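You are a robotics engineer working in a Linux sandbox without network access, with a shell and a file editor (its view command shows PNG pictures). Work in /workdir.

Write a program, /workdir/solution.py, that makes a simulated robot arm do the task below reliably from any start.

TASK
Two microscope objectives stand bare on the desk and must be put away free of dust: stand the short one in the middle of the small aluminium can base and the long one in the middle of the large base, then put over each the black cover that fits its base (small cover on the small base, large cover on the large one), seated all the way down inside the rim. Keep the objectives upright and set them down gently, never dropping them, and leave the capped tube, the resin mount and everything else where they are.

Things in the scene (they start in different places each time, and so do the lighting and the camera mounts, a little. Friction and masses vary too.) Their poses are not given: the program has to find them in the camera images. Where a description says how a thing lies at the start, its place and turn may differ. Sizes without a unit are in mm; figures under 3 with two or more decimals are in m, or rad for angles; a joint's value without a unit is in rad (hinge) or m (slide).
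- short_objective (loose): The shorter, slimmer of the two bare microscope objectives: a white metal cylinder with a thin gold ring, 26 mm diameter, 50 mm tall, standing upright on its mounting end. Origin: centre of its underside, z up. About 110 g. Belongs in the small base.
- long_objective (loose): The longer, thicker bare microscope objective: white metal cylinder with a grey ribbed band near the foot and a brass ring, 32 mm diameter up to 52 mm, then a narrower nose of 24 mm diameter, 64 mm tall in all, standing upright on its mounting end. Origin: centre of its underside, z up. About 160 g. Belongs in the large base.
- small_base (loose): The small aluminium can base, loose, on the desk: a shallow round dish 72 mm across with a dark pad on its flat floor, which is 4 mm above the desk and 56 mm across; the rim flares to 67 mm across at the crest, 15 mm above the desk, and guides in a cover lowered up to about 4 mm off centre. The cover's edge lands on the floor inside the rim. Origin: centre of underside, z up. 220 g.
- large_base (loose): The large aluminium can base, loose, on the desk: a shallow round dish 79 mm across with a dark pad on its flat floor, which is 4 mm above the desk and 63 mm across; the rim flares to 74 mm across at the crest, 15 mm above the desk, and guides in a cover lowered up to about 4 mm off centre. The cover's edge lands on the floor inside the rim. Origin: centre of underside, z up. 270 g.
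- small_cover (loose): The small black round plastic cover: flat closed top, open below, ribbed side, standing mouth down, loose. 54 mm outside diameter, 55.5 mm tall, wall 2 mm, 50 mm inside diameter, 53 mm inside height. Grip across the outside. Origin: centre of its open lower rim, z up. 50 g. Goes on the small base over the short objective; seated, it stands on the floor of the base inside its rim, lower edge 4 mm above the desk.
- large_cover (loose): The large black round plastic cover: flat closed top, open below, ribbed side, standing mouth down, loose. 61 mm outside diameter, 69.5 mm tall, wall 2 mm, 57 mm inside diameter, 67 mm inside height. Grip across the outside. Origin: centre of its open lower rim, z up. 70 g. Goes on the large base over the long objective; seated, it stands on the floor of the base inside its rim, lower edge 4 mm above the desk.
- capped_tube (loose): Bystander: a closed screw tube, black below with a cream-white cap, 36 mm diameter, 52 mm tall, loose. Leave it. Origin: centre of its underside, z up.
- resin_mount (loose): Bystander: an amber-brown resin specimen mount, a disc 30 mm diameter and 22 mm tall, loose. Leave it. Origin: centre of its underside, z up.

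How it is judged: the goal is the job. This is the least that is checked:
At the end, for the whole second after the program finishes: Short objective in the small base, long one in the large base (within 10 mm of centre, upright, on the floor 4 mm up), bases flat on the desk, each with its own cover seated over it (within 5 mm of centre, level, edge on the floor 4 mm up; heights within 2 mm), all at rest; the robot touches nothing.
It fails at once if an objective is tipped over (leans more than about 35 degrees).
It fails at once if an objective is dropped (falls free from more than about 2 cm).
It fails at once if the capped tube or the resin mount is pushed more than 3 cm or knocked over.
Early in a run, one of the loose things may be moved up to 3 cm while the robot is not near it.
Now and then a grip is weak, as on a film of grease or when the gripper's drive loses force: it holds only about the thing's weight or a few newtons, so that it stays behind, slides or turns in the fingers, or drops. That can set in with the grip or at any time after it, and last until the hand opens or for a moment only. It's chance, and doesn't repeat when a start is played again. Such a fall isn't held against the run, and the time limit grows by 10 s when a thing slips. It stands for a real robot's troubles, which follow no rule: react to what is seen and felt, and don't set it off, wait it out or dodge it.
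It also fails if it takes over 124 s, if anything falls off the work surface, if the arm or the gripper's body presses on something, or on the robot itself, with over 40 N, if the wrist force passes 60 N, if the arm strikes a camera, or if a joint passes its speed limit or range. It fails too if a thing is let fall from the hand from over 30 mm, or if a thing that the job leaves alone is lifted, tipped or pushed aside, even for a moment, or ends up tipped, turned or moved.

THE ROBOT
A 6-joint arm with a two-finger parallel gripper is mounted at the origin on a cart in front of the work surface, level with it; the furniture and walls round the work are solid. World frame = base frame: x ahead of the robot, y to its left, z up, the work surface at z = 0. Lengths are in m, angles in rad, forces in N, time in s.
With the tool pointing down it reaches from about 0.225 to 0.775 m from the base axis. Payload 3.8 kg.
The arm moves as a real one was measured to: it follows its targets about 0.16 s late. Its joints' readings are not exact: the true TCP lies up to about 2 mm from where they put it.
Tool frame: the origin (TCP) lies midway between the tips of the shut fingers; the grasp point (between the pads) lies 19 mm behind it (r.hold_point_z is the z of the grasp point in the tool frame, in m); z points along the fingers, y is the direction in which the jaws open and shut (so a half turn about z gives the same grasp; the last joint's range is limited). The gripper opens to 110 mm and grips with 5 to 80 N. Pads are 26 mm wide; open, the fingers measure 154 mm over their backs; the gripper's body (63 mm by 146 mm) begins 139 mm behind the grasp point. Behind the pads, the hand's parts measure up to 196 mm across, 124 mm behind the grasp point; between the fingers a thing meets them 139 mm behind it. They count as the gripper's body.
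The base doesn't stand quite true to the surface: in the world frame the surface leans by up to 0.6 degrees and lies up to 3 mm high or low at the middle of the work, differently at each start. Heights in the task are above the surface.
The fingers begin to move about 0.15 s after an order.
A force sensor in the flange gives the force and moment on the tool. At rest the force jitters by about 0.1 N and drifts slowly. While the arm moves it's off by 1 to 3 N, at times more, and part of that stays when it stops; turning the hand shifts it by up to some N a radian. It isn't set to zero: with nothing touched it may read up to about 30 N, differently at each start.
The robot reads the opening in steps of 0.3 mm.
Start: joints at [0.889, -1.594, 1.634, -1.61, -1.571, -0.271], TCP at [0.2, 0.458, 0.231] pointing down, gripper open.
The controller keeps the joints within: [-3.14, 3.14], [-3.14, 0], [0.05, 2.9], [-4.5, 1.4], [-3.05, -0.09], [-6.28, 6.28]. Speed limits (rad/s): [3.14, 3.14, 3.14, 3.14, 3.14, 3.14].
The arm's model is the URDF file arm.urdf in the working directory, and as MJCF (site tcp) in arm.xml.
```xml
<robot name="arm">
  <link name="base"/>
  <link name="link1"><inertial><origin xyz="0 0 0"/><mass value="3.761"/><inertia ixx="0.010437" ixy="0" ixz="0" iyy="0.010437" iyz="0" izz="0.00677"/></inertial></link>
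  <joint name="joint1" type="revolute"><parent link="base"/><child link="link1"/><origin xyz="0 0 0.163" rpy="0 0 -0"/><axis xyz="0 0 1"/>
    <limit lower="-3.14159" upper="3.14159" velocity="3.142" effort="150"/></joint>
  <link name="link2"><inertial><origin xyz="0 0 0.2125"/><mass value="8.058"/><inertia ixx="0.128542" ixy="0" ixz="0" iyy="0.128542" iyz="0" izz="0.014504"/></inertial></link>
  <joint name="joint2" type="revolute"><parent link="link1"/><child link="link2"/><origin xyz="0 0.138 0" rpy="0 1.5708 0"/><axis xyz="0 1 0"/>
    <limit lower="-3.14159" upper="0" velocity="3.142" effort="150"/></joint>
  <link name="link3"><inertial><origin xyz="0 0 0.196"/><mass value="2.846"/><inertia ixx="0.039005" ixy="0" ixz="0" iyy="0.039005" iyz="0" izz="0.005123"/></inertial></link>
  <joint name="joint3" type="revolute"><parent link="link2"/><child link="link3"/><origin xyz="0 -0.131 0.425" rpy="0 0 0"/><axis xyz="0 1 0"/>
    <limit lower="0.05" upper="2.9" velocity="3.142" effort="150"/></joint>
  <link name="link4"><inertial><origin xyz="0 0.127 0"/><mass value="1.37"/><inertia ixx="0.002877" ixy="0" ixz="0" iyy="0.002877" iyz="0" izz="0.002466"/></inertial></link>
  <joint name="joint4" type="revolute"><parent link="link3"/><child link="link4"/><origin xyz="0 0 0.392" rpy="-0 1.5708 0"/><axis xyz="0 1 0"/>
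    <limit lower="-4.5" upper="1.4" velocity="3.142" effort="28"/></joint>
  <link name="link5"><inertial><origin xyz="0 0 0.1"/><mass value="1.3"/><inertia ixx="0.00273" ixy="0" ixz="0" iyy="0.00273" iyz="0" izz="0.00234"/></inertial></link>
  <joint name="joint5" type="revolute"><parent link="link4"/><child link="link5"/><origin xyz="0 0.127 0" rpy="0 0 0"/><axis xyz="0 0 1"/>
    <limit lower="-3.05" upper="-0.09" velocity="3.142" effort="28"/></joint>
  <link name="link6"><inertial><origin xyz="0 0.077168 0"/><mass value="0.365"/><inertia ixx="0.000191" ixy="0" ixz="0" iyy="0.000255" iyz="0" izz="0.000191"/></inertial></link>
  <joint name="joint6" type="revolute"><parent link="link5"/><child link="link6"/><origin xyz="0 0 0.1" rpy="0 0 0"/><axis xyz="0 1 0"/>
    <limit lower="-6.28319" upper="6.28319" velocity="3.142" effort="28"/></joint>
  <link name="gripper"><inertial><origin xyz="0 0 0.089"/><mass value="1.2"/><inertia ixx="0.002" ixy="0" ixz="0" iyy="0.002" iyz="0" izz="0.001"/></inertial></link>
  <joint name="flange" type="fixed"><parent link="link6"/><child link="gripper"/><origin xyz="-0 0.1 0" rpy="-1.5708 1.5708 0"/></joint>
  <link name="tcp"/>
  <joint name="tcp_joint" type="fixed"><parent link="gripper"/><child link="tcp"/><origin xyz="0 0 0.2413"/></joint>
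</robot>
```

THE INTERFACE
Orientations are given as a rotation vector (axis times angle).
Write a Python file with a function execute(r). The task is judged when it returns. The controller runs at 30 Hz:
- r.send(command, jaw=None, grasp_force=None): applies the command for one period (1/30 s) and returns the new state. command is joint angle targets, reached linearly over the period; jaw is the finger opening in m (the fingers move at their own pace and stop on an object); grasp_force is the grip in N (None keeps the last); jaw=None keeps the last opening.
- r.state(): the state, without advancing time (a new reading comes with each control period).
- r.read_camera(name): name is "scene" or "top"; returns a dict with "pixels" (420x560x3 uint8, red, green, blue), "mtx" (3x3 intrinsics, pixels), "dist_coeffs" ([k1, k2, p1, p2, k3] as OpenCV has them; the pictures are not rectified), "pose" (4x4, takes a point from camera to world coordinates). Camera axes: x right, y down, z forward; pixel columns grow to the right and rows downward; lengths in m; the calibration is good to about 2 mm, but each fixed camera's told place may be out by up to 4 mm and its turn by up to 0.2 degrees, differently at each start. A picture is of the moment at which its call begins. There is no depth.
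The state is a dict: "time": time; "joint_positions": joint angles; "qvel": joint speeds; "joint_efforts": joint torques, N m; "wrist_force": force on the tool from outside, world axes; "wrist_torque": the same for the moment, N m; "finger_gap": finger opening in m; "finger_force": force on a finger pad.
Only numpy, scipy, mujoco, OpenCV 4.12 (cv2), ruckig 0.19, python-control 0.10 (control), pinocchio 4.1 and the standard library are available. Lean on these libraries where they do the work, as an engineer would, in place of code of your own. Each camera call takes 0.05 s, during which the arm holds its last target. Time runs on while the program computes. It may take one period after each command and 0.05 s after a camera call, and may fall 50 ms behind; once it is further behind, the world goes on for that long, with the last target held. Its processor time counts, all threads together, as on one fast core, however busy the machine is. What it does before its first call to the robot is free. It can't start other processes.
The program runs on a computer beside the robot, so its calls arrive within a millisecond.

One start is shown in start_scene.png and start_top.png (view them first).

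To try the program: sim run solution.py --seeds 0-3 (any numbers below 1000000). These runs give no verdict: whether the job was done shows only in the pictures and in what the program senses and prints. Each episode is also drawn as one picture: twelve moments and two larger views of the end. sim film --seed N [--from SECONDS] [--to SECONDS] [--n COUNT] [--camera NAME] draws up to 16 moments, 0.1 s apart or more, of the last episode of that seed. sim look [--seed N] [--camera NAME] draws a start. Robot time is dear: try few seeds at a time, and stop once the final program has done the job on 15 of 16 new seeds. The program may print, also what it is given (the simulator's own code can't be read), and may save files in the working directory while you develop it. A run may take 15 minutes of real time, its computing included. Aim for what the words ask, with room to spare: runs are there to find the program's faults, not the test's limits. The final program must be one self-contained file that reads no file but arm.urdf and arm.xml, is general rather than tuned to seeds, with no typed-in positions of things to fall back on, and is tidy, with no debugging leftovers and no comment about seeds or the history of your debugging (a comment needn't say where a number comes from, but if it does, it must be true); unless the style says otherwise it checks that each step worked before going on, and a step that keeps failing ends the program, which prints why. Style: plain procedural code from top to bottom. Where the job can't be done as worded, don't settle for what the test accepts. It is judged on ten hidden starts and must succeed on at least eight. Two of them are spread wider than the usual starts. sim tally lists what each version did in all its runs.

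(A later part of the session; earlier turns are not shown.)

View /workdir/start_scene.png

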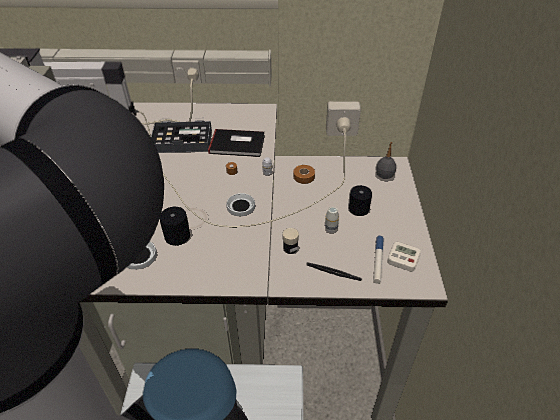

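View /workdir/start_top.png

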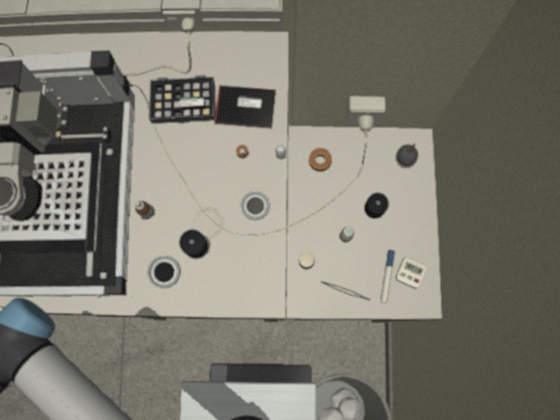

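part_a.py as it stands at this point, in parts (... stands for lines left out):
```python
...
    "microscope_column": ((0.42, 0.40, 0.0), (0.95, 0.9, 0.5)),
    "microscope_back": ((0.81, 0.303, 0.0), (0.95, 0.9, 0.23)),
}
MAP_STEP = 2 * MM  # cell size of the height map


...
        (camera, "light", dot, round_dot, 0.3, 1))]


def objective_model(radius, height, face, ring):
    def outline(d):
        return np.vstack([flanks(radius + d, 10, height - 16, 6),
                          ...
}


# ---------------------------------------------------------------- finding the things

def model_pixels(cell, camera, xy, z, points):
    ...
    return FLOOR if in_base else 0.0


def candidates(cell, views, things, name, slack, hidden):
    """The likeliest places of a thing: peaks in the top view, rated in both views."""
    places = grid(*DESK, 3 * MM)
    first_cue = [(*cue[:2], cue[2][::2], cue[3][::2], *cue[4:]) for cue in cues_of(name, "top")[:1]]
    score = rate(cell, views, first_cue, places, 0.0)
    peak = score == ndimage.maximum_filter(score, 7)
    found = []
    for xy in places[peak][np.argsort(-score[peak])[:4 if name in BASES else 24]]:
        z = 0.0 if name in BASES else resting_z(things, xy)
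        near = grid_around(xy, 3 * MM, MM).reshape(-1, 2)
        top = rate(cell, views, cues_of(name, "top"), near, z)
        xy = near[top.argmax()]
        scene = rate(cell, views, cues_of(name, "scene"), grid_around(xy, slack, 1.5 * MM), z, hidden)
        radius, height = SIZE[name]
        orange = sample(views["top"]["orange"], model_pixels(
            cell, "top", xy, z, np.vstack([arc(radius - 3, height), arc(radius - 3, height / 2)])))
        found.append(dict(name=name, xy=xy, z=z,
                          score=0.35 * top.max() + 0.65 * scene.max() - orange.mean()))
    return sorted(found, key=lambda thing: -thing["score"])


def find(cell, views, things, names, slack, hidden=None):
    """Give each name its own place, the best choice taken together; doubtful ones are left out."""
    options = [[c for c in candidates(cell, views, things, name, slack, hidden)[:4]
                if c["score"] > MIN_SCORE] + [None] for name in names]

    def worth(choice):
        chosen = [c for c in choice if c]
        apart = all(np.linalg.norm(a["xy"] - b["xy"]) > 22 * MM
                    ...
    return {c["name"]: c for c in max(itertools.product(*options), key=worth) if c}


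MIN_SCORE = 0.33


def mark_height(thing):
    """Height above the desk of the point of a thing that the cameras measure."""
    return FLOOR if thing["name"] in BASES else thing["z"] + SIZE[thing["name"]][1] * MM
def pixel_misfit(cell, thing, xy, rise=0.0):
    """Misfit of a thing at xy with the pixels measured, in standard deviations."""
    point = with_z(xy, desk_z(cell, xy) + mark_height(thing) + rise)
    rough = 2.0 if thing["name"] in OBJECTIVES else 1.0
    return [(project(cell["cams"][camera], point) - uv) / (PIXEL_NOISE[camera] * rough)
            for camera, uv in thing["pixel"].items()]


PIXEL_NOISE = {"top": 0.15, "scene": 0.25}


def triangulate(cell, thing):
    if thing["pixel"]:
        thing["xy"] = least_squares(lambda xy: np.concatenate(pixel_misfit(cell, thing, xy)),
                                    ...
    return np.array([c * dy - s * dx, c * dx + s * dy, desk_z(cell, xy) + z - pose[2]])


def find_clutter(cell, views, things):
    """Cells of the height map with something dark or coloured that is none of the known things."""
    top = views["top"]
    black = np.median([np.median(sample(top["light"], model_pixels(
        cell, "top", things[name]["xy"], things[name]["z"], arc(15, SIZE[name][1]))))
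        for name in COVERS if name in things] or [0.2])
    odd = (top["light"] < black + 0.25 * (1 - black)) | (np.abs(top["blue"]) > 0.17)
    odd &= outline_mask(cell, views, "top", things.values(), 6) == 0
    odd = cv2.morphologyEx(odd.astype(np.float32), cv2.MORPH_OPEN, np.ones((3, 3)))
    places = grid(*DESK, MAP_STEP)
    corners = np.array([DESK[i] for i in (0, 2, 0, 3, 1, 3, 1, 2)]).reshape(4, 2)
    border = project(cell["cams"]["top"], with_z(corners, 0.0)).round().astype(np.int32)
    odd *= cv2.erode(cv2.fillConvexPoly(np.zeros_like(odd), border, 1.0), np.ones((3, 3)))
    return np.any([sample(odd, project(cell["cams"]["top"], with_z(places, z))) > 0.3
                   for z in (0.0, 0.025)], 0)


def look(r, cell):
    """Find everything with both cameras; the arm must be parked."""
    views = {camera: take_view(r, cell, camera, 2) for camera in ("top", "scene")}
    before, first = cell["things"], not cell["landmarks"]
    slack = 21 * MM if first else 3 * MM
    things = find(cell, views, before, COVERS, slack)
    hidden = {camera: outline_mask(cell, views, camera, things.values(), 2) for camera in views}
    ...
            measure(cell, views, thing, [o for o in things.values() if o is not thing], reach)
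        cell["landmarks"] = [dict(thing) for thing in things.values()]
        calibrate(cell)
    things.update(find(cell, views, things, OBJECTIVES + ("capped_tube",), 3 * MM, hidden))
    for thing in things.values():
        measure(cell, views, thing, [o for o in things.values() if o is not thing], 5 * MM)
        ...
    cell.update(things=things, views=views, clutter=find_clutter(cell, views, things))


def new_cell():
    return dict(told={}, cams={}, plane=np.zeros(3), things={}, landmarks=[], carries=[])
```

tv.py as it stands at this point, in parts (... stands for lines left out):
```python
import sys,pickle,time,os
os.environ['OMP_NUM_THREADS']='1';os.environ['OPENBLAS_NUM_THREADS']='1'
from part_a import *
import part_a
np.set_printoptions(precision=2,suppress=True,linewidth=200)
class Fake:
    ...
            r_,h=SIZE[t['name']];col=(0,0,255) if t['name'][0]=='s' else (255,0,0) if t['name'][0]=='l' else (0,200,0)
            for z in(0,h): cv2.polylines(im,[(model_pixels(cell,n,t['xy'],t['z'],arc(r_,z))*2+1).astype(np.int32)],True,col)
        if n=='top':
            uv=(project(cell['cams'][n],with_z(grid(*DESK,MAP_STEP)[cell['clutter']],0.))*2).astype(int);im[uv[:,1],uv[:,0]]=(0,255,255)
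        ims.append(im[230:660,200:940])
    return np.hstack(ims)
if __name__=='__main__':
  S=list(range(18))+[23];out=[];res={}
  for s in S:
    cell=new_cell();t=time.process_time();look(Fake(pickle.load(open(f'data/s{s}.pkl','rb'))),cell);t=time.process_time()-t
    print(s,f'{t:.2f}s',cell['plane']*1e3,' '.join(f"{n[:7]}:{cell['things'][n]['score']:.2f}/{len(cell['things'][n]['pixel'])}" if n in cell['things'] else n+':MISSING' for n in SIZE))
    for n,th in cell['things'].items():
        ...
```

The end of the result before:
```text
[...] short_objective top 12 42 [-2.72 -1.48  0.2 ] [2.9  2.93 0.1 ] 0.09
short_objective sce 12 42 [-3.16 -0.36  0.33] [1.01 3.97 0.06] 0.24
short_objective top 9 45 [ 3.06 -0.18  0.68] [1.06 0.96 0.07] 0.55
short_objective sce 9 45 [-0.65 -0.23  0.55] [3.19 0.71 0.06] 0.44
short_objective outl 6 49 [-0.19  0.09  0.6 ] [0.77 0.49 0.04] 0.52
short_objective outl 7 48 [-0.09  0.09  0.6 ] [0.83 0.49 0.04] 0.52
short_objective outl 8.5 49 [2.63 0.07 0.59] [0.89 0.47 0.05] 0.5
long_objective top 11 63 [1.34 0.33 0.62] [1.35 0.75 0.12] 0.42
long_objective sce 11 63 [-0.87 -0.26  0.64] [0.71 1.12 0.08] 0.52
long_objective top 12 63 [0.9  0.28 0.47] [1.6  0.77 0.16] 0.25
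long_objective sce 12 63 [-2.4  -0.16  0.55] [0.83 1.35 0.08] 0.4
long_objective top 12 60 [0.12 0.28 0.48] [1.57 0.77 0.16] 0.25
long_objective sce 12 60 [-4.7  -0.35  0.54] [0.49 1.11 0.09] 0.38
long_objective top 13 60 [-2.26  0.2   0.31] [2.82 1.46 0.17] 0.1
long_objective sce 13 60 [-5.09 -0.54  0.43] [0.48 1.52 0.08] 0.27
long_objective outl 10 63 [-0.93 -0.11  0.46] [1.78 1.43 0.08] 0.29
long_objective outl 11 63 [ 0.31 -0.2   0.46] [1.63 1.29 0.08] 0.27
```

```bash
cd /workdir; python3 - <<'E'
s=open('part_a.py').read()
a=s.index('def objective_model');b=s.index('# ---------------------------------------------------------------- finding')
s=s[:a]+'''def objective_model(radius, height, ring, face, top_shift, scene_shift):
    """The yellow ring, the bright end face (which seems shifted towards a camera) and the flanks."""
    def band(z):
        return arc(radius, z, -75, 75, 10)

    def face_edge(d, shift, span):
        return arc(face + d, height - 1, -span, span, 14) + (shift * MM, 0, 0)

    return [("top", "light", face_edge(-3, top_shift, 180), face_edge(3, top_shift, 180), 0.25, 1),
            ("scene", "metal", np.vstack([band(ring + 5), band(ring - 5)]),
             np.vstack([band(ring), band(ring)]), 0.1, 2),
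            ("scene", "light", face_edge(-3, scene_shift, 110), face_edge(3, scene_shift, 110), 0.35, 1),
            ("scene", "metal", flanks(radius - 2, 10, height - 16, 6),
             flanks(radius + 2, 10, height - 16, 6), 0.06, 0.7)]


def tube_model(radius, height):
    cap, body = arc(radius - 4, height, count=10), arc(radius, 25, -60, 60, 10)
    return [("top", "blue", arc(radius + 4, height), arc(radius - 4, height), 0.06, 1),
            ("top", "light", cap, arc(radius, 15, -40, 40, 10), 0.4, 1),
            ("scene", "light", cap, body, 0.7, 2),
            ("scene", "light", flanks(radius + 3, 8, 25, 4), flanks(radius - 3, 8, 25, 4), 0.6, 1),
            ("scene", "blue", arc(radius + 4, height, 70, 290, 10), cap, 0.06, 1)]


MODEL = {
    "small_base": base_model(36, 21), "large_base": base_model(39.5, 24.5),
    "small_cover": cover_model(27, 55.5), "large_cover": cover_model(30.5, 69.5),
    "short_objective": objective_model(13, 50, 25.5, 8.5, 3.7, 2.2),
    "long_objective": objective_model(16, 64, 43, 11, 1.3, -0.8),
    "capped_tube": tube_model(18, 52),
}


'''+s[b:]
a=s.index('def candidates');b=s.index('def find(')
s=s[:a]+'''def candidates(cell, views, things, name, slack, hidden):
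    """The likeliest places of a thing, best first. The cameras may disagree by the slack."""
    places, peaks = grid(*DESK, 3 * MM), []
    for camera in ("top",) if name in BASES + COVERS else ("top", "scene"):
        _, channel, high, low, *rest = cues_of(name, camera)[0]
        score = rate(cell, views, [(camera, channel, high[::2], low[::2], *rest)], places, 0.0)
        peak = score == ndimage.maximum_filter(score, 7)
        peaks += list(places[peak][np.argsort(-score[peak])[:6 if name in BASES + COVERS else 16]])
    radius, height = SIZE[name]
    body = np.vstack([arc(radius - 3, height), arc(radius - 3, height / 2)])
    found = []
    for xy in peaks:
        z = 0.0 if name in BASES else resting_z(things, xy)
        near = grid_around(xy, 7.5 * MM, 1.5 * MM).reshape(-1, 2)
        score = 0.35 * rate(cell, views, cues_of(name, "top"), near, z)
        if slack:
            wide = grid_around(near[score.argmax()], slack, 1.5 * MM)
            score += 0.65 * rate(cell, views, cues_of(name, "scene"), wide, z, hidden).max()
        else:
            score += 0.65 * rate(cell, views, cues_of(name, "scene"), near, z, hidden)
        xy = near[score.argmax()]
        orange = sample(views["top"]["orange"], model_pixels(cell, "top", xy, z, body)).mean()
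        found.append(dict(name=name, xy=xy, z=z, score=score.max() - orange))
    return sorted(found, key=lambda thing: -thing["score"])


'''+s[b:]
s=s.replace("name, slack, hidden)[:4]","name, slack, hidden)[:6]")
s=s.replace("if first else 3 * MM","if first else 0.0").replace('''("capped_tube",), 3 * MM, hidden''','''("capped_tube",), 0.0, hidden''')
s=s.replace('''    rough = 2.0 if thing["name"] in OBJECTIVES else 1.0
    return [(project(cell["cams"][camera], point) - uv) / (PIXEL_NOISE[camera] * rough)
''','''    noise = dict(top=0.15, scene=0.25) if thing["name"] in BASES + COVERS else dict(top=0.45, scene=0.3)
    return [(project(cell["cams"][camera], point) - uv) / noise[camera]
''').replace('''PIXEL_NOISE = {"top": 0.15, "scene": 0.25}


''','')
s=s.replace('''MIN_SCORE = 0.33


''','').replace('MAP_STEP = 2 * MM  # cell size of the height map','MIN_SCORE = 0.4  # least rating at which a thing counts as seen')
a=s.index('def find_clutter');b=s.index('def look(')
s=s[:a]+'''def find_clutter(cell, views, things):
    """Discs (x, y, radius, height) round whatever is dark or coloured and is no known thing."""
    top, scene = views["top"], views["scene"]
    black = np.median([np.median(sample(top["light"], model_pixels(
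        cell, "top", things[name]["xy"], things[name]["z"], arc(15, SIZE[name][1]))))
        for name in COVERS if name in things] or [0.2])
    odd = (top["light"] < black + 0.28 * (1 - black)) | (np.abs(top["blue"]) > 0.17)
    odd &= outline_mask(cell, views, "top", things.values(), 6) == 0
    odd = cv2.morphologyEx(np.float32(odd), cv2.MORPH_OPEN, np.ones((3, 3)))
    places = grid(DESK[0], DESK[1] - 0.03, DESK[2] + 0.025, DESK[3] - 0.015, 2 * MM)
    labels, count = ndimage.label(sample(odd, project(cell["cams"]["top"], with_z(places, 0.025))) > 0.3)
    discs = []
    for label in range(1, count + 1):
        centre, radius = cv2.minEnclosingCircle(np.float32(places[labels == label] / MM))
        centre = np.array(centre) * MM
        above = model_pixels(cell, "scene", centre, 0.0, arc(5, 58, count=8))
        tall = np.abs(sample(scene["light"], above) - 1).mean() > 0.2
        discs.append((*centre, (radius + (8 if tall else 4)) * MM, TALL if tall else 0.03))
    return discs


'''+s[b:]
s=s.replace("MIN_SCORE = 0.4 ","TALL = 0.13  # height allowed for the tallest clutter\nMIN_SCORE = 0.4 ")
s=s[:s.index('def new_cell')]
open('part_a.py','w').write(s)
t=open('tv.py').read()
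t=t.replace("from part_a import *\nimport part_a","from solution import *")
a=t.index("            uv=(project");b=t.index("        ims.append")
t=t[:a]+"            for x,y,r_,h in cell['clutter']: cv2.polylines(im,[(model_pixels(cell,n,np.array([x,y]),0.,arc(r_*1e3,0))*2+1).astype(np.int32)],True,(0,255,255) if h<.1 else (255,0,255))\n"+t[b:]
open('tv.py','w').write(t)
E
cat > part_b.py <<'E'
def glance(r, cell, thing):
    """How far the thing has moved since the last look, by the top camera alone."""
    near = grid_around(thing["xy"], 36 * MM, MM).reshape(-1, 2)
    cues = cues_of(thing["name"], "top")
    then, now = (rate(cell, views, cues, near, thing["z"])
                 for views in (cell["views"], {"top": take_view(r, cell, "top", 1)}))
    own = np.linalg.norm(near - thing["xy"], axis=1) < 4 * MM
    shift = near[now.argmax()] - near[own][then[own].argmax()]
    moved = now.max() > 0.7 * then[own].max() and now.max() > 1.1 * now[own].max()
    return shift if moved else np.zeros(2)


# ---------------------------------------------------------------- the arm
# A pose is (x, y, z of the grasp point, direction of the jaw axis, lean about the jaw axis).

def build_model(hold_point_z):
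    """The arm with rough shapes for its links and hand, among the furniture."""
    spec = mujoco.MjSpec.from_file("arm.xml")
    capsule, box = mujoco.mjtGeom.mjGEOM_CAPSULE, mujoco.mjtGeom.mjGEOM_BOX
    for body, start, end, radius in (
            ("link2", (0, 0, 0), (0, 0, 0.425), 0.06), ("link3", (0, 0, 0), (0, 0.13, 0), 0.06),
            ("link3", (0, 0, 0), (0, 0, 0.392), 0.045), ("link4", (0, -0.02, 0), (0, 0.127, 0), 0.045),
            ("link5", (0, 0, -0.02), (0, 0, 0.1), 0.045), ("link6", (0, -0.02, 0), (0, 0.1, 0), 0.045)):
        spec.body(body).add_geom(type=capsule, fromto=start + end, size=(radius, 0, 0), group=1)
    hand = spec.body("gripper")
    hand.add_geom(type=box, pos=(0, 0, 0.049), size=(0.033, 0.098, 0.049), group=1)
    hand.add_geom(type=box, pos=(0, 0, 0.17), size=(0.014, 0.063, 0.0715), group=1)
    hand.add_site(name="grasp", pos=spec.site("tcp").pos + (0, 0, hold_point_z))
    for name, corners in FURNITURE.items():
        low, high = np.array(corners)
        spec.worldbody.add_geom(name=name, type=box, pos=(low + high) / 2, size=(high - low) / 2)
    return spec.compile()


def solve_joints(cell, pose, q):
    """Joint angles for a pose, by Newton steps from q; None if it is out of reach."""
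    model, data = cell["model"], cell["data"]
    site = model.site("grasp").id
    goal = Rotation.from_euler("ZXY", (pose[3] - np.pi / 2, np.pi, pose[4])).as_matrix()
    jacobian, q = np.zeros((6, 6)), np.array(q)
    for _ in range(40):
        data.qpos = q
        mujoco.mj_kinematics(model, data)
        turn = cv2.Rodrigues(goal @ data.site_xmat[site].reshape(3, 3).T)[0].ravel()
        error = np.r_[pose[:3] - data.site_xpos[site], turn]
        if np.abs(error).max() < 2e-5:
            return q if q[2] > 0.15 else None
        mujoco.mj_comPos(model, data)
        mujoco.mj_jacSite(model, data, jacobian[:3], jacobian[3:], site)
        step = np.linalg.solve(jacobian, error)
        q += step * min(1.0, 0.4 / np.abs(step).max())
    return None


def pose_model(cell, pose):
    """Put the arm's model in a pose; False if it is out of reach."""
    bearing = np.arctan2(pose[1], pose[0]) - 0.25
    guess = (bearing, -1.3, 1.6, -1.87, -np.pi / 2, np.pi / 2 + bearing - pose[3])
    return solve_joints(cell, pose, guess) is not None


def room_to_furniture(cell, pose):
    if not pose_model(cell, pose):
        return -1.0
    model, data = cell["model"], cell["data"]
    return min(mujoco.mj_geomDistance(model, data, fixed, moving, 0.06, None)
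               for fixed in range(len(FURNITURE)) for moving in range(len(FURNITURE) + 2, model.ngeom))


def in_view(cell, pose, thing):
    """Whether the top camera sees the thing past the arm and whatever it holds."""
    pose_model(cell, pose)
    eye = cell["cams"]["top"]["pos"]
    radius, height = SIZE[thing["name"]]
    rim = arc(radius + 12, height, count=10) + (*thing["xy"], 0)
    arm_only, hit = np.array([0, 1, 0, 0, 0, 0], np.uint8), np.zeros(1, np.int32)
    return all(mujoco.mj_ray(cell["model"], cell["data"], point, eye - point, arm_only, 1, -1, hit) < 0
               for point in rim)


def step(r, cell, pose, **grip):
    """Command a pose for one period."""
    q = solve_joints(cell, pose, cell["q"])
    if q is None:
        raise RuntimeError(f"the pose {np.round(pose, 3)} is out of reach")
    cell.update(q=q, pose=np.array(pose))
    return r.send(q, **grip)


def wait(r, cell, seconds, **grip):
    """Hold still; returns the states seen."""
    return [step(r, cell, cell["pose"], **grip) for _ in range(round(seconds / PERIOD))]


def measured_height(cell, state):
    cell["data"].qpos = state["joint_positions"]
    mujoco.mj_kinematics(cell["model"], cell["data"])
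    return cell["data"].site("grasp").xpos[2]


def follow(r, cell, path, speed, acceleration, stop_if=None):
    """Move smoothly along a row of poses; False if stop_if(state) cut the move short."""
    lengths = np.linalg.norm(np.diff(path, axis=0) * (1, 1, 1, 0.2, 0.4), axis=1)
    along = np.r_[0, np.cumsum(lengths + 1e-9)]
    timer, order, out = ruckig.Ruckig(1, PERIOD), ruckig.InputParameter(1), ruckig.OutputParameter(1)
    order.current_position, order.target_position = [0.0], [along[-1]]
    order.max_velocity, order.max_acceleration, order.max_jerk = [speed], [acceleration], [8 * acceleration]
    complete = True
    while True:
        result = timer.update(order, out)
        out.pass_to_input(order)
        state = step(r, cell, [np.interp(out.new_position[0], along, column) for column in path.T])
        if result != ruckig.Result.Working:
            return complete
        if complete and stop_if and stop_if(state):
            order.control_interface, order.max_jerk = ruckig.ControlInterface.Velocity, [30 * acceleration]
            complete = False


def move_to_height(r, cell, z, speed, acceleration, stop_if=None):
    goal = cell["pose"].copy()
    goal[2] = z
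    return follow(r, cell, np.array([cell["pose"], goal]), speed, acceleration, stop_if)


# ---------------------------------------------------------------- planning

def curve(start, end, controls, count=60):
    """Poses on a cubic Bezier curve; the hand turns on the middle part of it."""
    t = np.linspace(0, 1, count)[:, None]
    turn = np.clip((t - 0.15) / 0.7, 0, 1)
    path = start + (end - start) * turn * turn * (3 - 2 * turn)
    path[:, :2] = ((1 - t) ** 3 * start[:2] + 3 * t * (1 - t) ** 2 * controls[0]
                   + 3 * t * t * (1 - t) * controls[1] + t ** 3 * end[:2])
    return path


def path_from_park(park, pose):
    """Round the corner of the microscope to above a pose, over everything on the desk."""
    end = np.r_[pose[:2], TRAVEL_Z, pose[3:]]
    return curve(park, end, [(0.26, 0.28), (0.7 * pose[0] + 0.12, 0.5 * pose[1] + 0.08)])


def obstacles(cell, without):
    """Discs (x, y, radius, height) for all on the desk but the things named."""
    known = [(*thing["xy"], SIZE[name][0] * MM, thing["z"] + SIZE[name][1] * MM)
             for name, thing in cell["things"].items() if name not in without]
    return np.array(known + cell["clutter"])


def room_for_fingers(discs, pose, opening):
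    """Least distance from the open fingers to what stands higher than their tips."""
    discs = discs[discs[:, 3] > 0.017]
    if not len(discs):
        return 1.0
    dx, dy = (discs[:, :2] - pose[:2]).T
    c, s = np.cos(pose[3]), np.sin(pose[3])
    along = np.abs(np.abs(c * dx + s * dy) - opening / 2 - FINGER_THICKNESS / 2) - FINGER_THICKNESS / 2
    sway = np.maximum(discs[:, 3] - pose[2], 0.02) * abs(pose[4])
    across = np.abs(c * dy - s * dx) - FINGER_WIDTH / 2 - sway
    return (np.hypot(np.maximum(along, 0), np.maximum(across, 0)) - discs[:, 2]).min()


def plan_grasp(cell, thing, base):
    """Pick and place poses that leave the most room round the hand and the arm.

    The hand leans only where the wrist would be close to the wall. It leans alike at both
    ends, so the thing stays upright.
    """
    name = thing["name"]
    discs = obstacles(cell, [name] + [o for o in OBJECTIVES if name in COVERS and BASE_OF[o] == base["name"]
                                      and offset_from_base(cell, o) < 25 * MM])
    opening = 2 * SIZE[name][0] * MM + 2 * JAW_MARGIN
    yaws = np.radians(np.arange(0, 180, 10))
    best = (np.inf, None, None, 0.0)
    for lean in np.radians((0, 8, -8, 16, -16)):
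        if best[0] < 10 * abs(lean):
            break
        ends = []
        for xy, z, turns in ((thing["xy"], thing["z"], yaws),
                             (base["xy"], FLOOR, np.r_[yaws, yaws[9:] - np.pi, yaws[:9] + np.pi])):
            poses = [np.r_[xy, desk_z(cell, xy) + z + GRIP_HEIGHT[name], yaw, lean] for yaw in turns]
            room = np.array([(room_for_fingers(discs, p, opening), room_to_furniture(cell, p))
                             for p in poses])
            cost = 20 * np.exp(-room[:, 0] / (7 * MM)) + 60 * np.exp(-room[:, 1] / (6 * MM))
            ends.append(list(zip(cost, poses, room.min(1))))
        for (pick_cost, pick, pick_room), (place_cost, place, place_room) in itertools.product(*ends):
            cost = pick_cost + place_cost + 10 * abs(lean) + 0.8 * (place[3] - pick[3]) ** 2
            if name in OBJECTIVES:  # a jaw direction not used yet tells most about the cameras
                cost += sum(np.cos(place[3] - carry["poses"][1][3]) ** 2 for carry in cell["carries"])
            if cost < best[0]:
                best = (cost, pick, place, min(pick_room, place_room))
    return best[1:]


def plan_carry(cell, name, start, end):
    """A low route on which the thing clears everything even if it has slid to the fingertips."""
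    discs = obstacles(cell, [name])
    radius, height = np.array(SIZE[name]) * MM
    options = []
    span = end[:2] - start[:2]
    side = np.array([-span[1], span[0]]) / max(np.linalg.norm(span), MM)
    for bows in itertools.product(np.arange(-0.18, 0.19, 0.045), repeat=2):
        controls = [np.clip(start[:2] + span * share + side * bow, (0.39, -0.33), (0.69, 0.22))
                    for share, bow in zip((1 / 3, 2 / 3), bows)]
        path = curve(start, end, controls)
        gap = np.linalg.norm(path[:, None, :2] - discs[:, :2], axis=2) - discs[:, 2] - radius
        tips = np.where(gap < 8 * MM, discs[:, 3] + height, np.where(gap < 35 * MM, discs[:, 3] + 5 * MM, 0))
        tips = np.maximum(tips.max(1), 15 * MM + height) + 5 * MM
        steps = np.linalg.norm(np.diff(path[:, :2], axis=0), axis=1)
        along = np.r_[0, np.cumsum(steps)]
        distance = np.abs(along[:, None] - along)
        ramped = (tips - np.maximum(distance - 15 * MM, 0)).max(1)
        blur = np.exp(-0.5 * (distance / (8 * MM)) ** 2)
        path[:, 2] = desk_z(cell, path[:, :2]) + blur @ ramped / blur.sum(1) + cell["tip_length"]
        hazard = 1 + 60 * (ramped - tips.min()) + 2 * np.exp(-gap.min(1).clip(0) / 0.02)
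        options.append((steps @ hazard[1:], path))
    for _, path in sorted(options, key=lambda option: option[0])[:20]:
        if all(room_to_furniture(cell, pose) > 5 * MM for pose in path[::5]):
            return path
    return None


def last_view_point(cell, path, thing):
    """Index of the last pose of the path from which the top camera sees the thing."""
    return next((i for i in range(len(path) - 1, 0, -3) if in_view(cell, path[i], thing)), 0)


# ---------------------------------------------------------------- picking and placing

def mean_force(states):
    return np.mean([state["wrist_force"] for state in states], 0)


def park(r, cell):
    """Rise from wherever the hand is and go out of both cameras' view."""
    if cell["pose"][2] < TRAVEL_Z:
        move_to_height(r, cell, TRAVEL_Z, 0.25, 1.0)
    goal = np.r_[PARK, cell["pose"][3], 0.0]
    if cell["pose"][1] > 0.4:
        path = np.array([cell["pose"], goal])
    else:
        path = path_from_park(goal, cell["pose"])[::-1]
        path[0] = cell["pose"]
    follow(r, cell, path, 0.6, 1.4)
    wait(r, cell, 0.15)


def let_go(r, cell, name):
    """Open the fingers slowly, just wide enough to leave the thing."""
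    opening = 2 * SIZE[name][0] * MM + 2 * JAW_MARGIN
    for jaw in np.linspace(r.state()["finger_gap"] - MM, opening, 10):
        step(r, cell, cell["pose"], jaw=jaw)
    for _ in range(30):
        if step(r, cell, cell["pose"])["finger_gap"] > opening - 2 * MM:
            break


def pick_up(r, cell, thing, pick, check_first):
    """Go to the thing and close the fingers on it; returns what went wrong, if anything."""
    name = thing["name"]
    width = 2 * SIZE[name][0] * MM
    step(r, cell, cell["pose"], jaw=width + 2 * JAW_MARGIN, grasp_force=GRIP_FORCE)
    path = path_from_park(cell["pose"], pick)
    pause = last_view_point(cell, path, thing) if check_first else len(path) - 1
    follow(r, cell, path[:pause + 1], 0.6, 1.4)
    wait(r, cell, 0.2)
    if check_first and glance(r, cell, thing).any():
        return "it has moved"
    follow(r, cell, path[pause:], 0.6, 1.4)
    free = mean_force(wait(r, cell, 0.2)[-3:])

    def touches(state):
        return state["wrist_force"][2] - free[2] > 8.0

    if not move_to_height(r, cell, pick[2], 0.12, 0.5, touches):
        return "the fingers met something on the way down"
    for jaw in np.arange(width + 2 * JAW_MARGIN, width - 12 * MM, -1.5 * MM):
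        step(r, cell, cell["pose"], jaw=jaw)
    state = wait(r, cell, 0.35)[-1]
    if abs(state["finger_gap"] - width) > 2.5 * MM:
        let_go(r, cell, name)
        return f"the fingers closed to {state['finger_gap'] / MM:.1f} mm"
    return None


def lower_until_contact(r, cell, z_expected, slow_zone, force, lost):
    """Go down, slowly at the end, until something bears the thing; returns the extra force."""
    free = mean_force(wait(r, cell, 0.3)[-4:])
    pose, speed = cell["pose"].copy(), 0.0
    while pose[2] > z_expected - 8 * MM:
        above = pose[2] - z_expected
        speed = min(speed + 0.3 * PERIOD, 0.045, 0.007 + 5 * max(above - slow_zone, 0))
        pose[2] -= speed * PERIOD
        state = step(r, cell, pose)
        push = state["wrist_force"] - free
        if lost(state):
            return None
        if push[2] > force:
            pose[2] = measured_height(cell, state)
            step(r, cell, pose)
            return push
    return None


def carry_to_base(r, cell, thing, base, pick, place, route):
    """Carry the gripped thing to its base and set it down; returns what went wrong, if anything."""
    name = thing["name"]

    def lost(state):
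        return state["finger_gap"] < 2 * SIZE[name][0] * MM - 10 * MM

    pause = last_view_point(cell, route, base)
    held = (move_to_height(r, cell, route[0, 2], 0.12, 0.5, lost)
            and not any(map(lost, wait(r, cell, 0.25)))
            and follow(r, cell, route[:pause + 1], 0.22, 0.5, lost))
    if held:
        wait(r, cell, 0.2)
        rest = route[pause:]
        shift = glance(r, cell, base)
        if shift.any():
            place[:2] += shift
            rest = plan_carry(cell, name, cell["pose"], place)
        held = follow(r, cell, rest, 0.22, 0.5, lost)
    push = lower_until_contact(r, cell, place[2], (12 if name in COVERS else 5) * MM,
                               8.0 if name in COVERS else 4.0, lost) if held else None
    wait(r, cell, 0.25)
    if lost(r.state()):
        return "it slipped from the fingers"
    placed = cell["pose"].copy()
    print(f"{name}: contact {(placed[2] - place[2]) / MM:.1f} mm above the expected height", push)
    let_go(r, cell, name)
    if name in OBJECTIVES:
        cell["last_carry"] = dict(poses=(pick, placed), seen=[thing])
    return None


def offset_from_base(cell, name):
    things = cell["things"]
    if name not in things:
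        return np.inf
    return np.linalg.norm(things[name]["xy"] - things[BASE_OF[name]]["xy"])


def height_error(cell, thing):
    """How much higher than resting the two cameras see the thing; 0 if only one sees it."""
    if len(thing["pixel"]) < 2:
        return 0.0
    return least_squares(lambda p: np.concatenate(pixel_misfit(cell, thing, p[:2], p[2])),
                         np.r_[thing["xy"], 0.0], x_scale=MM, method="lm").x[2]


def learn_from_carry(cell):
    carry = cell.pop("last_carry", None)
    if carry is None:
        return
    after = cell["things"].get(carry["seen"][0]["name"])
    if after and np.linalg.norm(after["xy"] - carry["poses"][1][:2]) < 12 * MM:
        carry["seen"].append(dict(after))
        cell["carries"].append(carry)
        calibrate(cell)
        for thing in cell["things"].values():
            triangulate(cell, thing)


def next_job(cell):
    """The next thing to move, or None when all is put away."""
    things = cell["things"]
    for objective, cover in zip(OBJECTIVES, COVERS):
        if offset_from_base(cell, cover) > 25 * MM and offset_from_base(cell, objective) > 4.5 * MM:
            return objective
    for cover in COVERS:
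        if offset_from_base(cell, cover) > 3 * MM or abs(height_error(cell, things[cover])) > 3 * MM:
            return cover
    return None


def new_cell(hold_point_z=-0.019):
    model = build_model(hold_point_z)
    return dict(model=model, data=mujoco.MjData(model), tip_length=-hold_point_z, told={}, cams={},
                plane=np.zeros(3), things={}, landmarks=[], carries=[])


def execute(r):
    cell = new_cell(r.hold_point_z)
    cell["data"].qpos = cell["q"] = r.state()["joint_positions"]
    mujoco.mj_kinematics(cell["model"], cell["data"])
    grasp = cell["data"].site("grasp")
    cell["pose"] = np.r_[grasp.xpos, np.arctan2(grasp.xmat[4], grasp.xmat[1]), 0.0]
    tries = dict.fromkeys(OBJECTIVES + COVERS, 0)
    while True:
        park(r, cell)
        look(r, cell)
        learn_from_carry(cell)
        name = next_job(cell)
        if name is None:
            print("Both objectives are put away.")
            return
        tries[name] += 1
        if tries[name] > 3 or name not in cell["things"]:
            print("Giving up", name)
            return
        thing, base = cell["things"][name], cell["things"][BASE_OF[name]]
        pick, place, room = plan_grasp(cell, thing, base)
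        route = plan_carry(cell, name, pick, place)
        trouble = (pick_up(r, cell, thing, pick, True)
                   or carry_to_base(r, cell, thing, base, pick, place, route))
        if trouble:
            print(f"{name}: {trouble}")
E
python3 - <<'E'
s=open('/workdir/part_a.py').read()
s=s.replace('''TALL = 0.13 ''','''PARK = (0.18, 0.57, 0.24)  # grasp point at which the arm hides nothing from the cameras
TRAVEL_Z = 0.165  # height of the grasp point while the hand is empty

PERIOD = 1 / 30
FINGER_WIDTH, FINGER_THICKNESS = 28 * MM, 22 * MM
JAW_MARGIN = 10 * MM  # between each open finger and the thing
GRIP_FORCE = 20.0
# Grasp point above a thing's origin: over its centre of mass, with the fingertips clear of a rim.
GRIP_HEIGHT = {"short_objective": 38 * MM, "long_objective": 41 * MM,
               "small_cover": 41 * MM, "large_cover": 49 * MM}

TALL = 0.13 ''')
open('/workdir/part_a.py','w').write(s)
E
cat part_a.py part_b.py > solution.py; python3 tv.py
cat > tp.py <<'E'
from tv import *
for s in list(range(18))+[23]:
    cell=new_cell();look(Fake(pickle.load(open(f'data/s{s}.pkl','rb'))),cell)
    for n in OBJECTIVES+COVERS:
        t=time.process_time();th,b=cell['things'][n],cell['things'][BASE_OF[n]]
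        pick,place,room=plan_grasp(cell,th,b);route=plan_carry(cell,n,pick,place)
        P=path_from_park(np.r_[PARK,2.7,0],pick);Q=path_from_park(np.r_[PARK,place[3],0],place)
        v=last_view_point(cell,P,th),last_view_point(cell,route,b);t=time.process_time()-t
        print(s,n,f'{t:.2f}s',pick,place,f'room {room*1e3:.0f}', 'z',(route[[0,30,-1],2]*1e3).round(),(route[:,2].max()*1e3).round(),v,'%.0f'%(1e3*min(room_to_furniture(cell,p) for p in np.r_[P,Q,route])))
        th['xy']=b['xy'].copy();th['z']=FLOOR
E
python3 tp.py
```

```text
0 0.82s [-0.18 -0.99  5.53] small_b:0.76/2 large_b:0.76/2 small_c:0.75/2 large_c:0.76/2 short_o:0.65/2 long_ob:0.71/2 capped_:0.81/2
1 0.79s [ 0.58 -2.38  0.72] small_b:0.76/2 large_b:0.79/2 small_c:0.84/2 large_c:0.84/2 short_o:0.68/2 long_ob:0.73/2 capped_:0.84/2
2 0.79s [-0.63 -0.38  1.3 ] small_b:0.82/2 large_b:0.79/2 small_c:0.81/2 large_c:0.83/2 short_o:0.64/2 long_ob:0.66/2 capped_:0.80/2
3 0.77s [-0.08  0.6  -2.26] small_b:0.79/2 large_b:0.79/2 small_c:0.85/2 large_c:0.86/2 short_o:0.70/2 long_ob:0.47/1 capped_:0.85/2
4 0.76s [ 0.88 -1.73 -3.93] small_b:0.73/2 large_b:0.72/2 small_c:0.80/2 large_c:0.80/2 short_o:0.62/2 long_ob:0.50/2 capped_:0.65/2
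5 0.74s [ 0.27 -0.92  1.19] small_b:0.77/2 large_b:0.80/2 small_c:0.76/2 large_c:0.78/2 short_o:0.60/2 long_ob:0.47/2 capped_:0.67/2
6 0.74s [ 0.73 -2.56  1.25] small_b:0.73/2 large_b:0.70/2 small_c:0.74/2 large_c:0.82/2 short_o:0.61/2 long_ob:0.56/2 capped_:0.70/2
7 0.74s [-0.48 -0.28  7.54] small_b:0.73/2 large_b:0.77/2 small_c:0.80/2 large_c:0.70/2 short_o:0.56/2 long_ob:0.50/2 capped_:0.75/2
8 0.75s [ 1.01 -1.31 -8.78] small_b:0.78/2 large_b:0.79/2 small_c:0.83/2 large_c:0.81/2 short_o:0.62/2 long_ob:0.41/2 capped_:0.66/1
9 0.74s [-0.4  -1.64 -1.64] small_b:0.80/2 large_b:0.78/2 small_c:0.83/2 large_c:0.76/2 short_o:0.65/2 long_ob:0.60/2 capped_:0.77/2
10 0.73s [ 0.49 -1.06  1.64] small_b:0.78/2 large_b:0.73/2 small_c:0.77/2 large_c:0.67/2 short_o:0.66/2 long_ob:0.69/2 capped_:0.74/2
11 0.72s [-0.32  1.37 -2.98] small_b:0.74/2 large_b:0.73/2 small_c:0.82/2 large_c:0.83/2 short_o:0.69/2 long_ob:0.72/2 capped_:0.85/2
12 0.74s [ 0.04  2.47 -4.55] small_b:0.80/2 large_b:0.81/2 small_c:0.81/2 large_c:0.83/2 short_o:0.64/2 long_ob:0.51/2 capped_:0.77/2
13 0.71s [-0.03 -0.26  0.16] small_b:0.81/2 large_b:0.83/2 small_c:0.82/2 large_c:0.82/2 short_o:0.71/2 long_ob:0.56/2 capped_:0.85/2
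14 0.76s [0.38 0.73 0.74] small_b:0.74/2 large_b:0.71/2 small_c:0.79/2 large_c:0.78/2 short_o:0.68/2 long_ob:0.60/2 capped_:0.76/2
15 0.77s [-0.46 -1.34  7.2 ] small_b:0.74/2 large_b:0.75/2 small_c:0.80/2 large_c:0.80/2 short_o:0.61/2 long_ob:0.52/2 capped_:0.73/2
16 0.76s [ 0.5  -2.61 -0.12] small_b:0.76/2 large_b:0.78/2 small_c:0.80/2 large_c:0.84/2 short_o:0.64/2 long_ob:0.54/2 capped_:0.79/2
17 0.74s [ 0.74 -0.99  2.12] small_b:0.78/2 large_b:0.78/2 small_c:0.80/2 large_c:0.79/2 short_o:0.70/2 long_ob:0.65/2 capped_:0.79/2
23 0.76s [ 0.24  0.55 -4.26] small_b:0.69/2 large_b:0.69/2 small_c:0.73/2 large_c:0.80/2 short_o:0.65/2 long_ob:0.52/2 capped_:0.78/2
small_cover [-0.01 -0.01  0.03  0.04] [0.03 0.02 0.08 0.08] [0.07 0.03 0.21 0.15]
large_cover [-0.    0.    0.01 -0.01] [0.03 0.04 0.07 0.17] [0.07 0.15 0.14 0.61]
small_base [-0.   -0.02 -0.01  0.08] [0.05 0.15 0.1  0.57] [0.19 0.66 0.28 2.46]
large_base [ 0.01  0.01 -0.03 -0.03] [0.03 0.03 0.07 0.13] [0.06 0.13 0.15 0.5 ]
short_objective [ 0.03  0.06 -0.02 -0.03] [0.25 0.29 0.1  0.19] [0.89 0.48 0.36 0.35]
long_objective [ 0.07 -0.12 -0.03  0.06] [0.23 0.27 0.1  0.19] [0.56 0.72 0.24 0.43]
capped_tube [-0.09 -0.4   0.03  0.25] [0.35 0.32 0.15 0.17] [1.02 1.58 0.43 0.89]
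0 short_objective 0.07s [ 0.68  0.1   0.04  2.79 -0.14] [ 0.55 -0.41  0.04  3.32 -0.14] room 26 z [90. 88. 87.] 90.0 (38, 32) 0
0 long_objective 0.04s [0.52 0.15 0.04 2.27 0.  ] [ 0.56 -0.28  0.04  2.27  0.  ] room 34 z [104. 103. 102.] 104.0 (35, 35) 60
0 small_cover 0.07s [0.46 0.11 0.04 0.   0.14] [ 0.55 -0.41  0.04  0.    0.14] room 25 z [ 95.  94. 132.] 132.0 (41, 44) 25
0 large_cover 0.04s [0.59 0.05 0.05 2.62 0.  ] [ 0.56 -0.28  0.05  2.62  0.  ] room 60 z [109. 108. 160.] 160.0 (41, 35) 60
1 short_objective 0.04s [0.41 0.22 0.04 2.97 0.  ] [0.65 0.07 0.04 2.97 0.  ] room 60 z [90. 90. 89.] 90.0 (35, 35) 38
1 long_objective 0.04s [ 0.6  -0.03  0.04  0.17  0.  ] [ 0.56 -0.31  0.05  0.17  0.  ] room 42 z [104. 104. 103.] 104.0 (47, 26) 60
1 small_cover 0.04s [ 0.48 -0.23  0.04  0.17  0.  ] [0.65 0.07 0.05 0.17 0.  ] room 57 z [ 95.  95. 134.] 134.0 (47, 29) 0
1 large_cover 0.04s [ 0.41 -0.1   0.05  1.22  0.  ] [ 0.56 -0.31  0.05  1.22  0.  ] room 53 z [109. 110. 162.] 162.0 (41, 14) 53
2 short_objective 0.04s [ 0.56 -0.33  0.04  2.62  0.  ] [0.47 0.22 0.04 2.62 0.  ] room 37 z [88. 88. 89.] 89.0 (50, 35) 0
2 long_objective 0.04s [ 0.61 -0.05  0.04  1.57  0.  ] [0.58 0.04 0.04 1.57 0.  ] room 60 z [102. 102. 103.] 103.0 (41, 0) 53
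2 small_cover 0.04s [0.7  0.07 0.04 2.62 0.  ] [0.47 0.22 0.04 2.62 0.  ] room 42 z [ 94.  94. 133.] 133.0 (41, 26) 51
2 large_cover 0.04s [0.44 0.11 0.05 2.79 0.  ] [0.58 0.04 0.05 2.79 0.  ] room 60 z [108. 149. 161.] 161.0 (41, 0) 56
3 short_objective 0.04s [0.48 0.14 0.04 1.75 0.  ] [ 0.52 -0.26  0.04  1.75  0.  ] room 20 z [88. 89. 89.] 89.0 (35, 23) 60
3 long_objective 0.04s [ 0.62 -0.09  0.04  0.7   0.  ] [ 0.44 -0.07  0.04  0.7   0.  ] room 60 z [103. 103. 103.] 103.0 (44, 0) 60
3 small_cover 0.04s [0.42 0.09 0.04 0.17 0.  ] [ 0.52 -0.26  0.05  0.17  0.  ] room 27 z [ 94.  94. 134.] 134.0 (44, 23) 60
3 large_cover 0.04s [0.41 0.18 0.05 2.27 0.  ] [ 0.44 -0.07  0.05  2.27  0.  ] room 60 z [108. 110. 161.] 161.0 (29, 35) 60
4 short_objective 0.07s [ 0.46 -0.11  0.04  2.97  0.  ] [0.47 0.23 0.04 2.62 0.  ] room 24 z [90. 89. 89.] 90.0 (50, 23) 26
4 long_objective 0.04s [ 0.58 -0.04  0.04  1.05  0.  ] [0.66 0.06 0.05 1.05 0.  ] room 43 z [104. 103. 103.] 104.0 (41, 0) 0
4 small_cover 0.07s [ 0.55 -0.33  0.04  2.44  0.  ] [0.47 0.23 0.04 2.62 0.  ] room 23 z [ 96.  95. 159.] 159.0 (47, 38) 43
4 large_cover 0.04s [ 0.5  -0.2   0.05  2.79  0.  ] [0.66 0.06 0.05 2.79 0.  ] room 60 z [110. 109. 162.] 162.0 (47, 23) 47
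5 short_objective 0.04s [0.44 0.22 0.04 0.17 0.  ] [ 0.62 -0.08  0.04  0.17  0.  ] room 51 z [90. 89. 89.] 90.0 (35, 35) 41
5 long_objective 0.04s [0.49 0.13 0.04 2.27 0.  ] [ 0.51 -0.26  0.05  2.27  0.  ] room 60 z [104. 103. 103.] 104.0 (35, 26) 60
5 small_cover 0.04s [0.71 0.   0.04 0.52 0.  ] [ 0.62 -0.08  0.05  0.52  0.  ] room 60 z [ 95. 132. 134.] 134.0 (41, 0) 0
5 large_cover 0.11s [ 0.6  -0.37  0.05  0.7   0.14] [ 0.51 -0.26  0.05  0.    0.14] room 20 z [108. 161. 162.] 162.0 (47, 0) 0
6 short_objective 0.04s [ 0.46 -0.26  0.04  2.97  0.  ] [ 0.59 -0.31  0.04  2.97  0.  ] room 40 z [90. 90. 89.] 90.0 (50, 0) 59
6 long_objective 0.04s [ 0.46 -0.06  0.04  0.7   0.  ] [ 0.67 -0.07  0.05  0.7   0.  ] room 35 z [104. 104. 103.] 104.0 (47, 0) 0
6 small_cover 0.04s [0.71 0.03 0.04 0.7  0.  ] [ 0.59 -0.31  0.05  0.7   0.  ] room 39 z [ 95.  95. 134.] 134.0 (41, 23) 54
6 large_cover 0.05s [0.45 0.13 0.05 0.7  0.  ] [ 0.67 -0.07  0.05  0.7   0.  ] room 41 z [110. 109. 162.] 162.0 (41, 29) 0
7 short_objective 0.05s [ 0.72 -0.05  0.04  0.7   0.  ] [0.66 0.05 0.04 0.7  0.  ] room 40 z [89. 89. 89.] 89.0 (44, 0) 0
7 long_objective 0.04s [0.41 0.23 0.04 0.   0.  ] [ 0.5  -0.2   0.04  0.    0.  ] room 44 z [105. 112. 102.] 141.0 (38, 41) 53
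7 small_cover 0.04s [0.48 0.14 0.04 2.62 0.  ] [0.66 0.05 0.05 2.62 0.  ] room 60 z [ 96.  98. 134.] 134.0 (38, 8) 60
7 large_cover 0.11s [ 0.6  -0.38  0.05  2.97 -0.14] [ 0.5  -0.2   0.05  2.97 -0.14] room 3 z [106. 126. 160.] 160.0 (50, 14) 36
8 short_objective 0.04s [ 0.53 -0.23  0.04  0.35  0.  ] [0.43 0.18 0.04 0.35 0.  ] room 40 z [91. 89. 88.] 91.0 (47, 32) 50
8 long_objective 0.04s [0.68 0.05 0.04 1.75 0.  ] [ 0.45 -0.08  0.05  1.75  0.  ] room 38 z [103. 104. 104.] 104.0 (38, 0) 55
8 small_cover 0.04s [ 0.55 -0.3   0.04  2.62  0.  ] [0.43 0.18 0.04 2.62 0.  ] room 45 z [ 97.  95. 132.] 133.0 (47, 35) 60
8 large_cover 0.04s [0.44 0.07 0.05 0.   0.  ] [ 0.45 -0.08  0.05  0.    0.  ] room 60 z [108. 153. 163.] 163.0 (44, 0) 60
9 short_objective 0.04s [0.65 0.06 0.04 2.44 0.  ] [ 0.44 -0.11  0.04  2.44  0.  ] room 39 z [88. 89. 89.] 89.0 (41, 0) 56
9 long_objective 0.04s [0.47 0.1  0.04 2.97 0.  ] [0.39 0.22 0.04 2.97 0.  ] room 60 z [102. 102. 102.] 102.0 (44, 0) 60
9 small_cover 0.04s [ 0.65 -0.05  0.04  0.52  0.  ] [ 0.44 -0.11  0.04  0.52  0.  ] room 60 z [ 94.  96. 133.] 133.0 (44, 0) 60
9 large_cover 0.04s [0.7  0.12 0.05 2.97 0.  ] [0.39 0.22 0.05 2.97 0.  ] room 60 z [108. 108. 161.] 161.0 (41, 29) 46
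10 short_objective 0.04s [ 0.56 -0.24  0.04  2.79  0.  ] [ 0.48 -0.25  0.04  2.79  0.  ] room 59 z [89. 89. 89.] 89.0 (50, 0) 60
10 long_objective 0.04s [0.46 0.09 0.04 2.27 0.  ] [0.58 0.05 0.05 2.27 0.  ] room 45 z [104. 104. 104.] 104.0 (38, 0) 60
10 small_cover 0.04s [ 0.44 -0.02  0.04  0.35  0.  ] [ 0.48 -0.25  0.05  0.17  0.  ] room 45 z [ 95.  95. 134.] 134.0 (47, 29) 60
10 large_cover 0.04s [ 0.69 -0.01  0.05  1.22  0.  ] [0.58 0.05 0.05 1.57 0.  ] room 40 z [111. 161. 162.] 162.0 (41, 8) 53
11 short_objective 0.08s [ 0.51 -0.21  0.04  0.    0.  ] [ 0.62 -0.35  0.04  0.7   0.  ] room 24 z [89. 89. 90.] 90.0 (50, 0) 0
11 long_objective 0.04s [0.51 0.2  0.04 2.62 0.  ] [0.69 0.07 0.04 2.62 0.  ] room 43 z [102. 102. 102.] 102.0 (35, 14) 57
11 small_cover 0.08s [ 0.6  -0.09  0.04  0.17  0.  ] [ 0.62 -0.35  0.05  0.7   0.  ] room 24 z [ 94.  95. 160.] 160.0 (44, 8) 0
11 large_cover 0.04s [0.43 0.07 0.05 2.97 0.  ] [0.69 0.07 0.05 2.97 0.  ] room 60 z [108. 109. 161.] 161.0 (41, 2) 34
12 short_objective 0.04s [0.44 0.26 0.04 0.   0.  ] [ 0.55 -0.3   0.04  0.    0.  ] room 31 z [87. 89. 90.] 90.0 (35, 35) 31
12 long_objective 0.04s [0.67 0.13 0.04 0.   0.  ] [0.43 0.05 0.04 0.   0.  ] room 60 z [102. 102. 102.] 102.0 (41, 0) 27
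12 small_cover 0.04s [0.68 0.02 0.04 2.44 0.  ] [ 0.55 -0.3   0.05  2.44  0.  ] room 51 z [ 94.  95. 135.] 135.0 (41, 14) 0
12 large_cover 0.04s [ 0.41 -0.1   0.05  0.87  0.  ] [0.43 0.05 0.05 0.87 0.  ] room 60 z [108. 155. 161.] 161.0 (41, 0) 60
13 short_objective 0.04s [ 0.44 -0.    0.04  0.7   0.  ] [ 0.68 -0.06  0.04  0.7   0.  ] room 43 z [89. 89. 89.] 89.0 (47, 11) 0
13 long_objective 0.04s [ 0.56 -0.28  0.04  2.79  0.  ] [ 0.48 -0.26  0.04  2.79  0.  ] room 51 z [103. 103. 103.] 103.0 (50, 0) 60
13 small_cover 0.04s [0.59 0.03 0.04 0.7  0.  ] [ 0.68 -0.06  0.04  0.7   0.  ] room 42 z [ 94. 127. 133.] 133.0 (44, 5) 0
13 large_cover 0.04s [ 0.48 -0.15  0.05  2.79  0.  ] [ 0.48 -0.26  0.05  2.79  0.  ] room 58 z [133. 161. 161.] 161.0 (47, 0) 60
14 short_objective 0.04s [0.38 0.19 0.04 0.7  0.  ] [ 0.5  -0.19  0.04  0.7   0.  ] room 58 z [89. 89. 89.] 93.0 (26, 29) 60
14 long_objective 0.04s [0.48 0.11 0.04 2.44 0.  ] [0.67 0.08 0.05 2.44 0.  ] room 55 z [103. 104. 104.] 104.0 (38, 0) 60
14 small_cover 0.04s [ 0.61 -0.08  0.04  0.7   0.  ] [ 0.5  -0.19  0.05  0.7   0.  ] room 60 z [ 95. 120. 134.] 134.0 (44, 0) 60
14 large_cover 0.04s [ 0.56 -0.27  0.05  0.17  0.  ] [0.67 0.08 0.05 0.17 0.  ] room 44 z [109. 109. 162.] 162.0 (47, 29) 0
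15 short_objective 0.04s [0.61 0.04 0.04 0.   0.  ] [0.42 0.05 0.04 0.   0.  ] room 27 z [89. 89. 90.] 90.0 (41, 0) 56
15 long_objective 0.04s [0.69 0.13 0.04 2.09 0.  ] [ 0.47 -0.14  0.04  2.09  0.  ] room 51 z [104. 103. 102.] 104.0 (38, 11) 50
15 small_cover 0.04s [ 0.6  -0.31  0.04  0.7   0.  ] [0.42 0.05 0.05 0.7  0.  ] room 50 z [ 92.  94. 134.] 134.0 (44, 35) 60
15 large_cover 0.04s [ 0.47 -0.27  0.05  2.79  0.  ] [ 0.47 -0.14  0.05  2.79  0.  ] room 43 z [107. 159. 161.] 161.0 (47, 0) 60
16 short_objective 0.04s [0.51 0.13 0.04 2.97 0.  ] [ 0.61 -0.03  0.04  2.97  0.  ] room 60 z [90. 89. 89.] 90.0 (41, 14) 48
16 long_objective 0.04s [ 0.48 -0.28  0.04  2.09  0.  ] [0.42 0.18 0.05 2.09 0.  ] room 21 z [104. 104. 104.] 104.0 (47, 32) 60
16 small_cover 0.04s [0.71 0.13 0.04 0.7  0.  ] [ 0.61 -0.03  0.05  0.7   0.  ] room 60 z [ 95. 102. 134.] 134.0 (41, 0) 0
16 large_cover 0.04s [ 0.45 -0.14  0.05  2.79  0.  ] [0.42 0.18 0.05 2.79 0.  ] room 60 z [109. 109. 162.] 162.0 (47, 23) 60
17 short_objective 0.04s [ 0.44 -0.2   0.04  1.75  0.  ] [0.67 0.08 0.04 1.75 0.  ] room 60 z [90. 90. 90.] 90.0 (44, 23) 38
17 long_objective 0.04s [ 0.54 -0.26  0.04  0.    0.  ] [0.43 0.22 0.05 0.   0.  ] room 50 z [103. 104. 105.] 105.0 (50, 32) 49
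17 small_cover 0.04s [ 0.44 -0.03  0.04  2.44  0.  ] [0.67 0.08 0.05 2.44 0.  ] room 54 z [ 95.  95. 134.] 134.0 (47, 11) 60
17 large_cover 0.04s [0.45 0.09 0.05 2.79 0.  ] [0.43 0.22 0.05 2.79 0.  ] room 44 z [110. 161. 163.] 163.0 (41, 0) 60
23 short_objective 0.04s [ 0.47 -0.04  0.04  1.57  0.  ] [0.65 0.02 0.04 1.57 0.  ] room 35 z [89. 89. 89.] 89.0 (41, 0) 42
23 long_objective 0.04s [0.41 0.22 0.04 0.   0.  ] [0.42 0.13 0.04 0.   0.  ] room 60 z [102. 102. 102.] 102.0 (35, 0) 55
23 small_cover 0.04s [ 0.72 -0.04  0.04  1.57  0.  ] [0.65 0.02 0.04 1.75 0.  ] room 33 z [103. 140. 159.] 159.0 (41, 0) 0
23 large_cover 0.07s [ 0.57 -0.38  0.05  0.17  0.14] [0.42 0.13 0.05 0.17 0.14] room 40 z [110. 109. 161.] 161.0 (50, 29) 46
```

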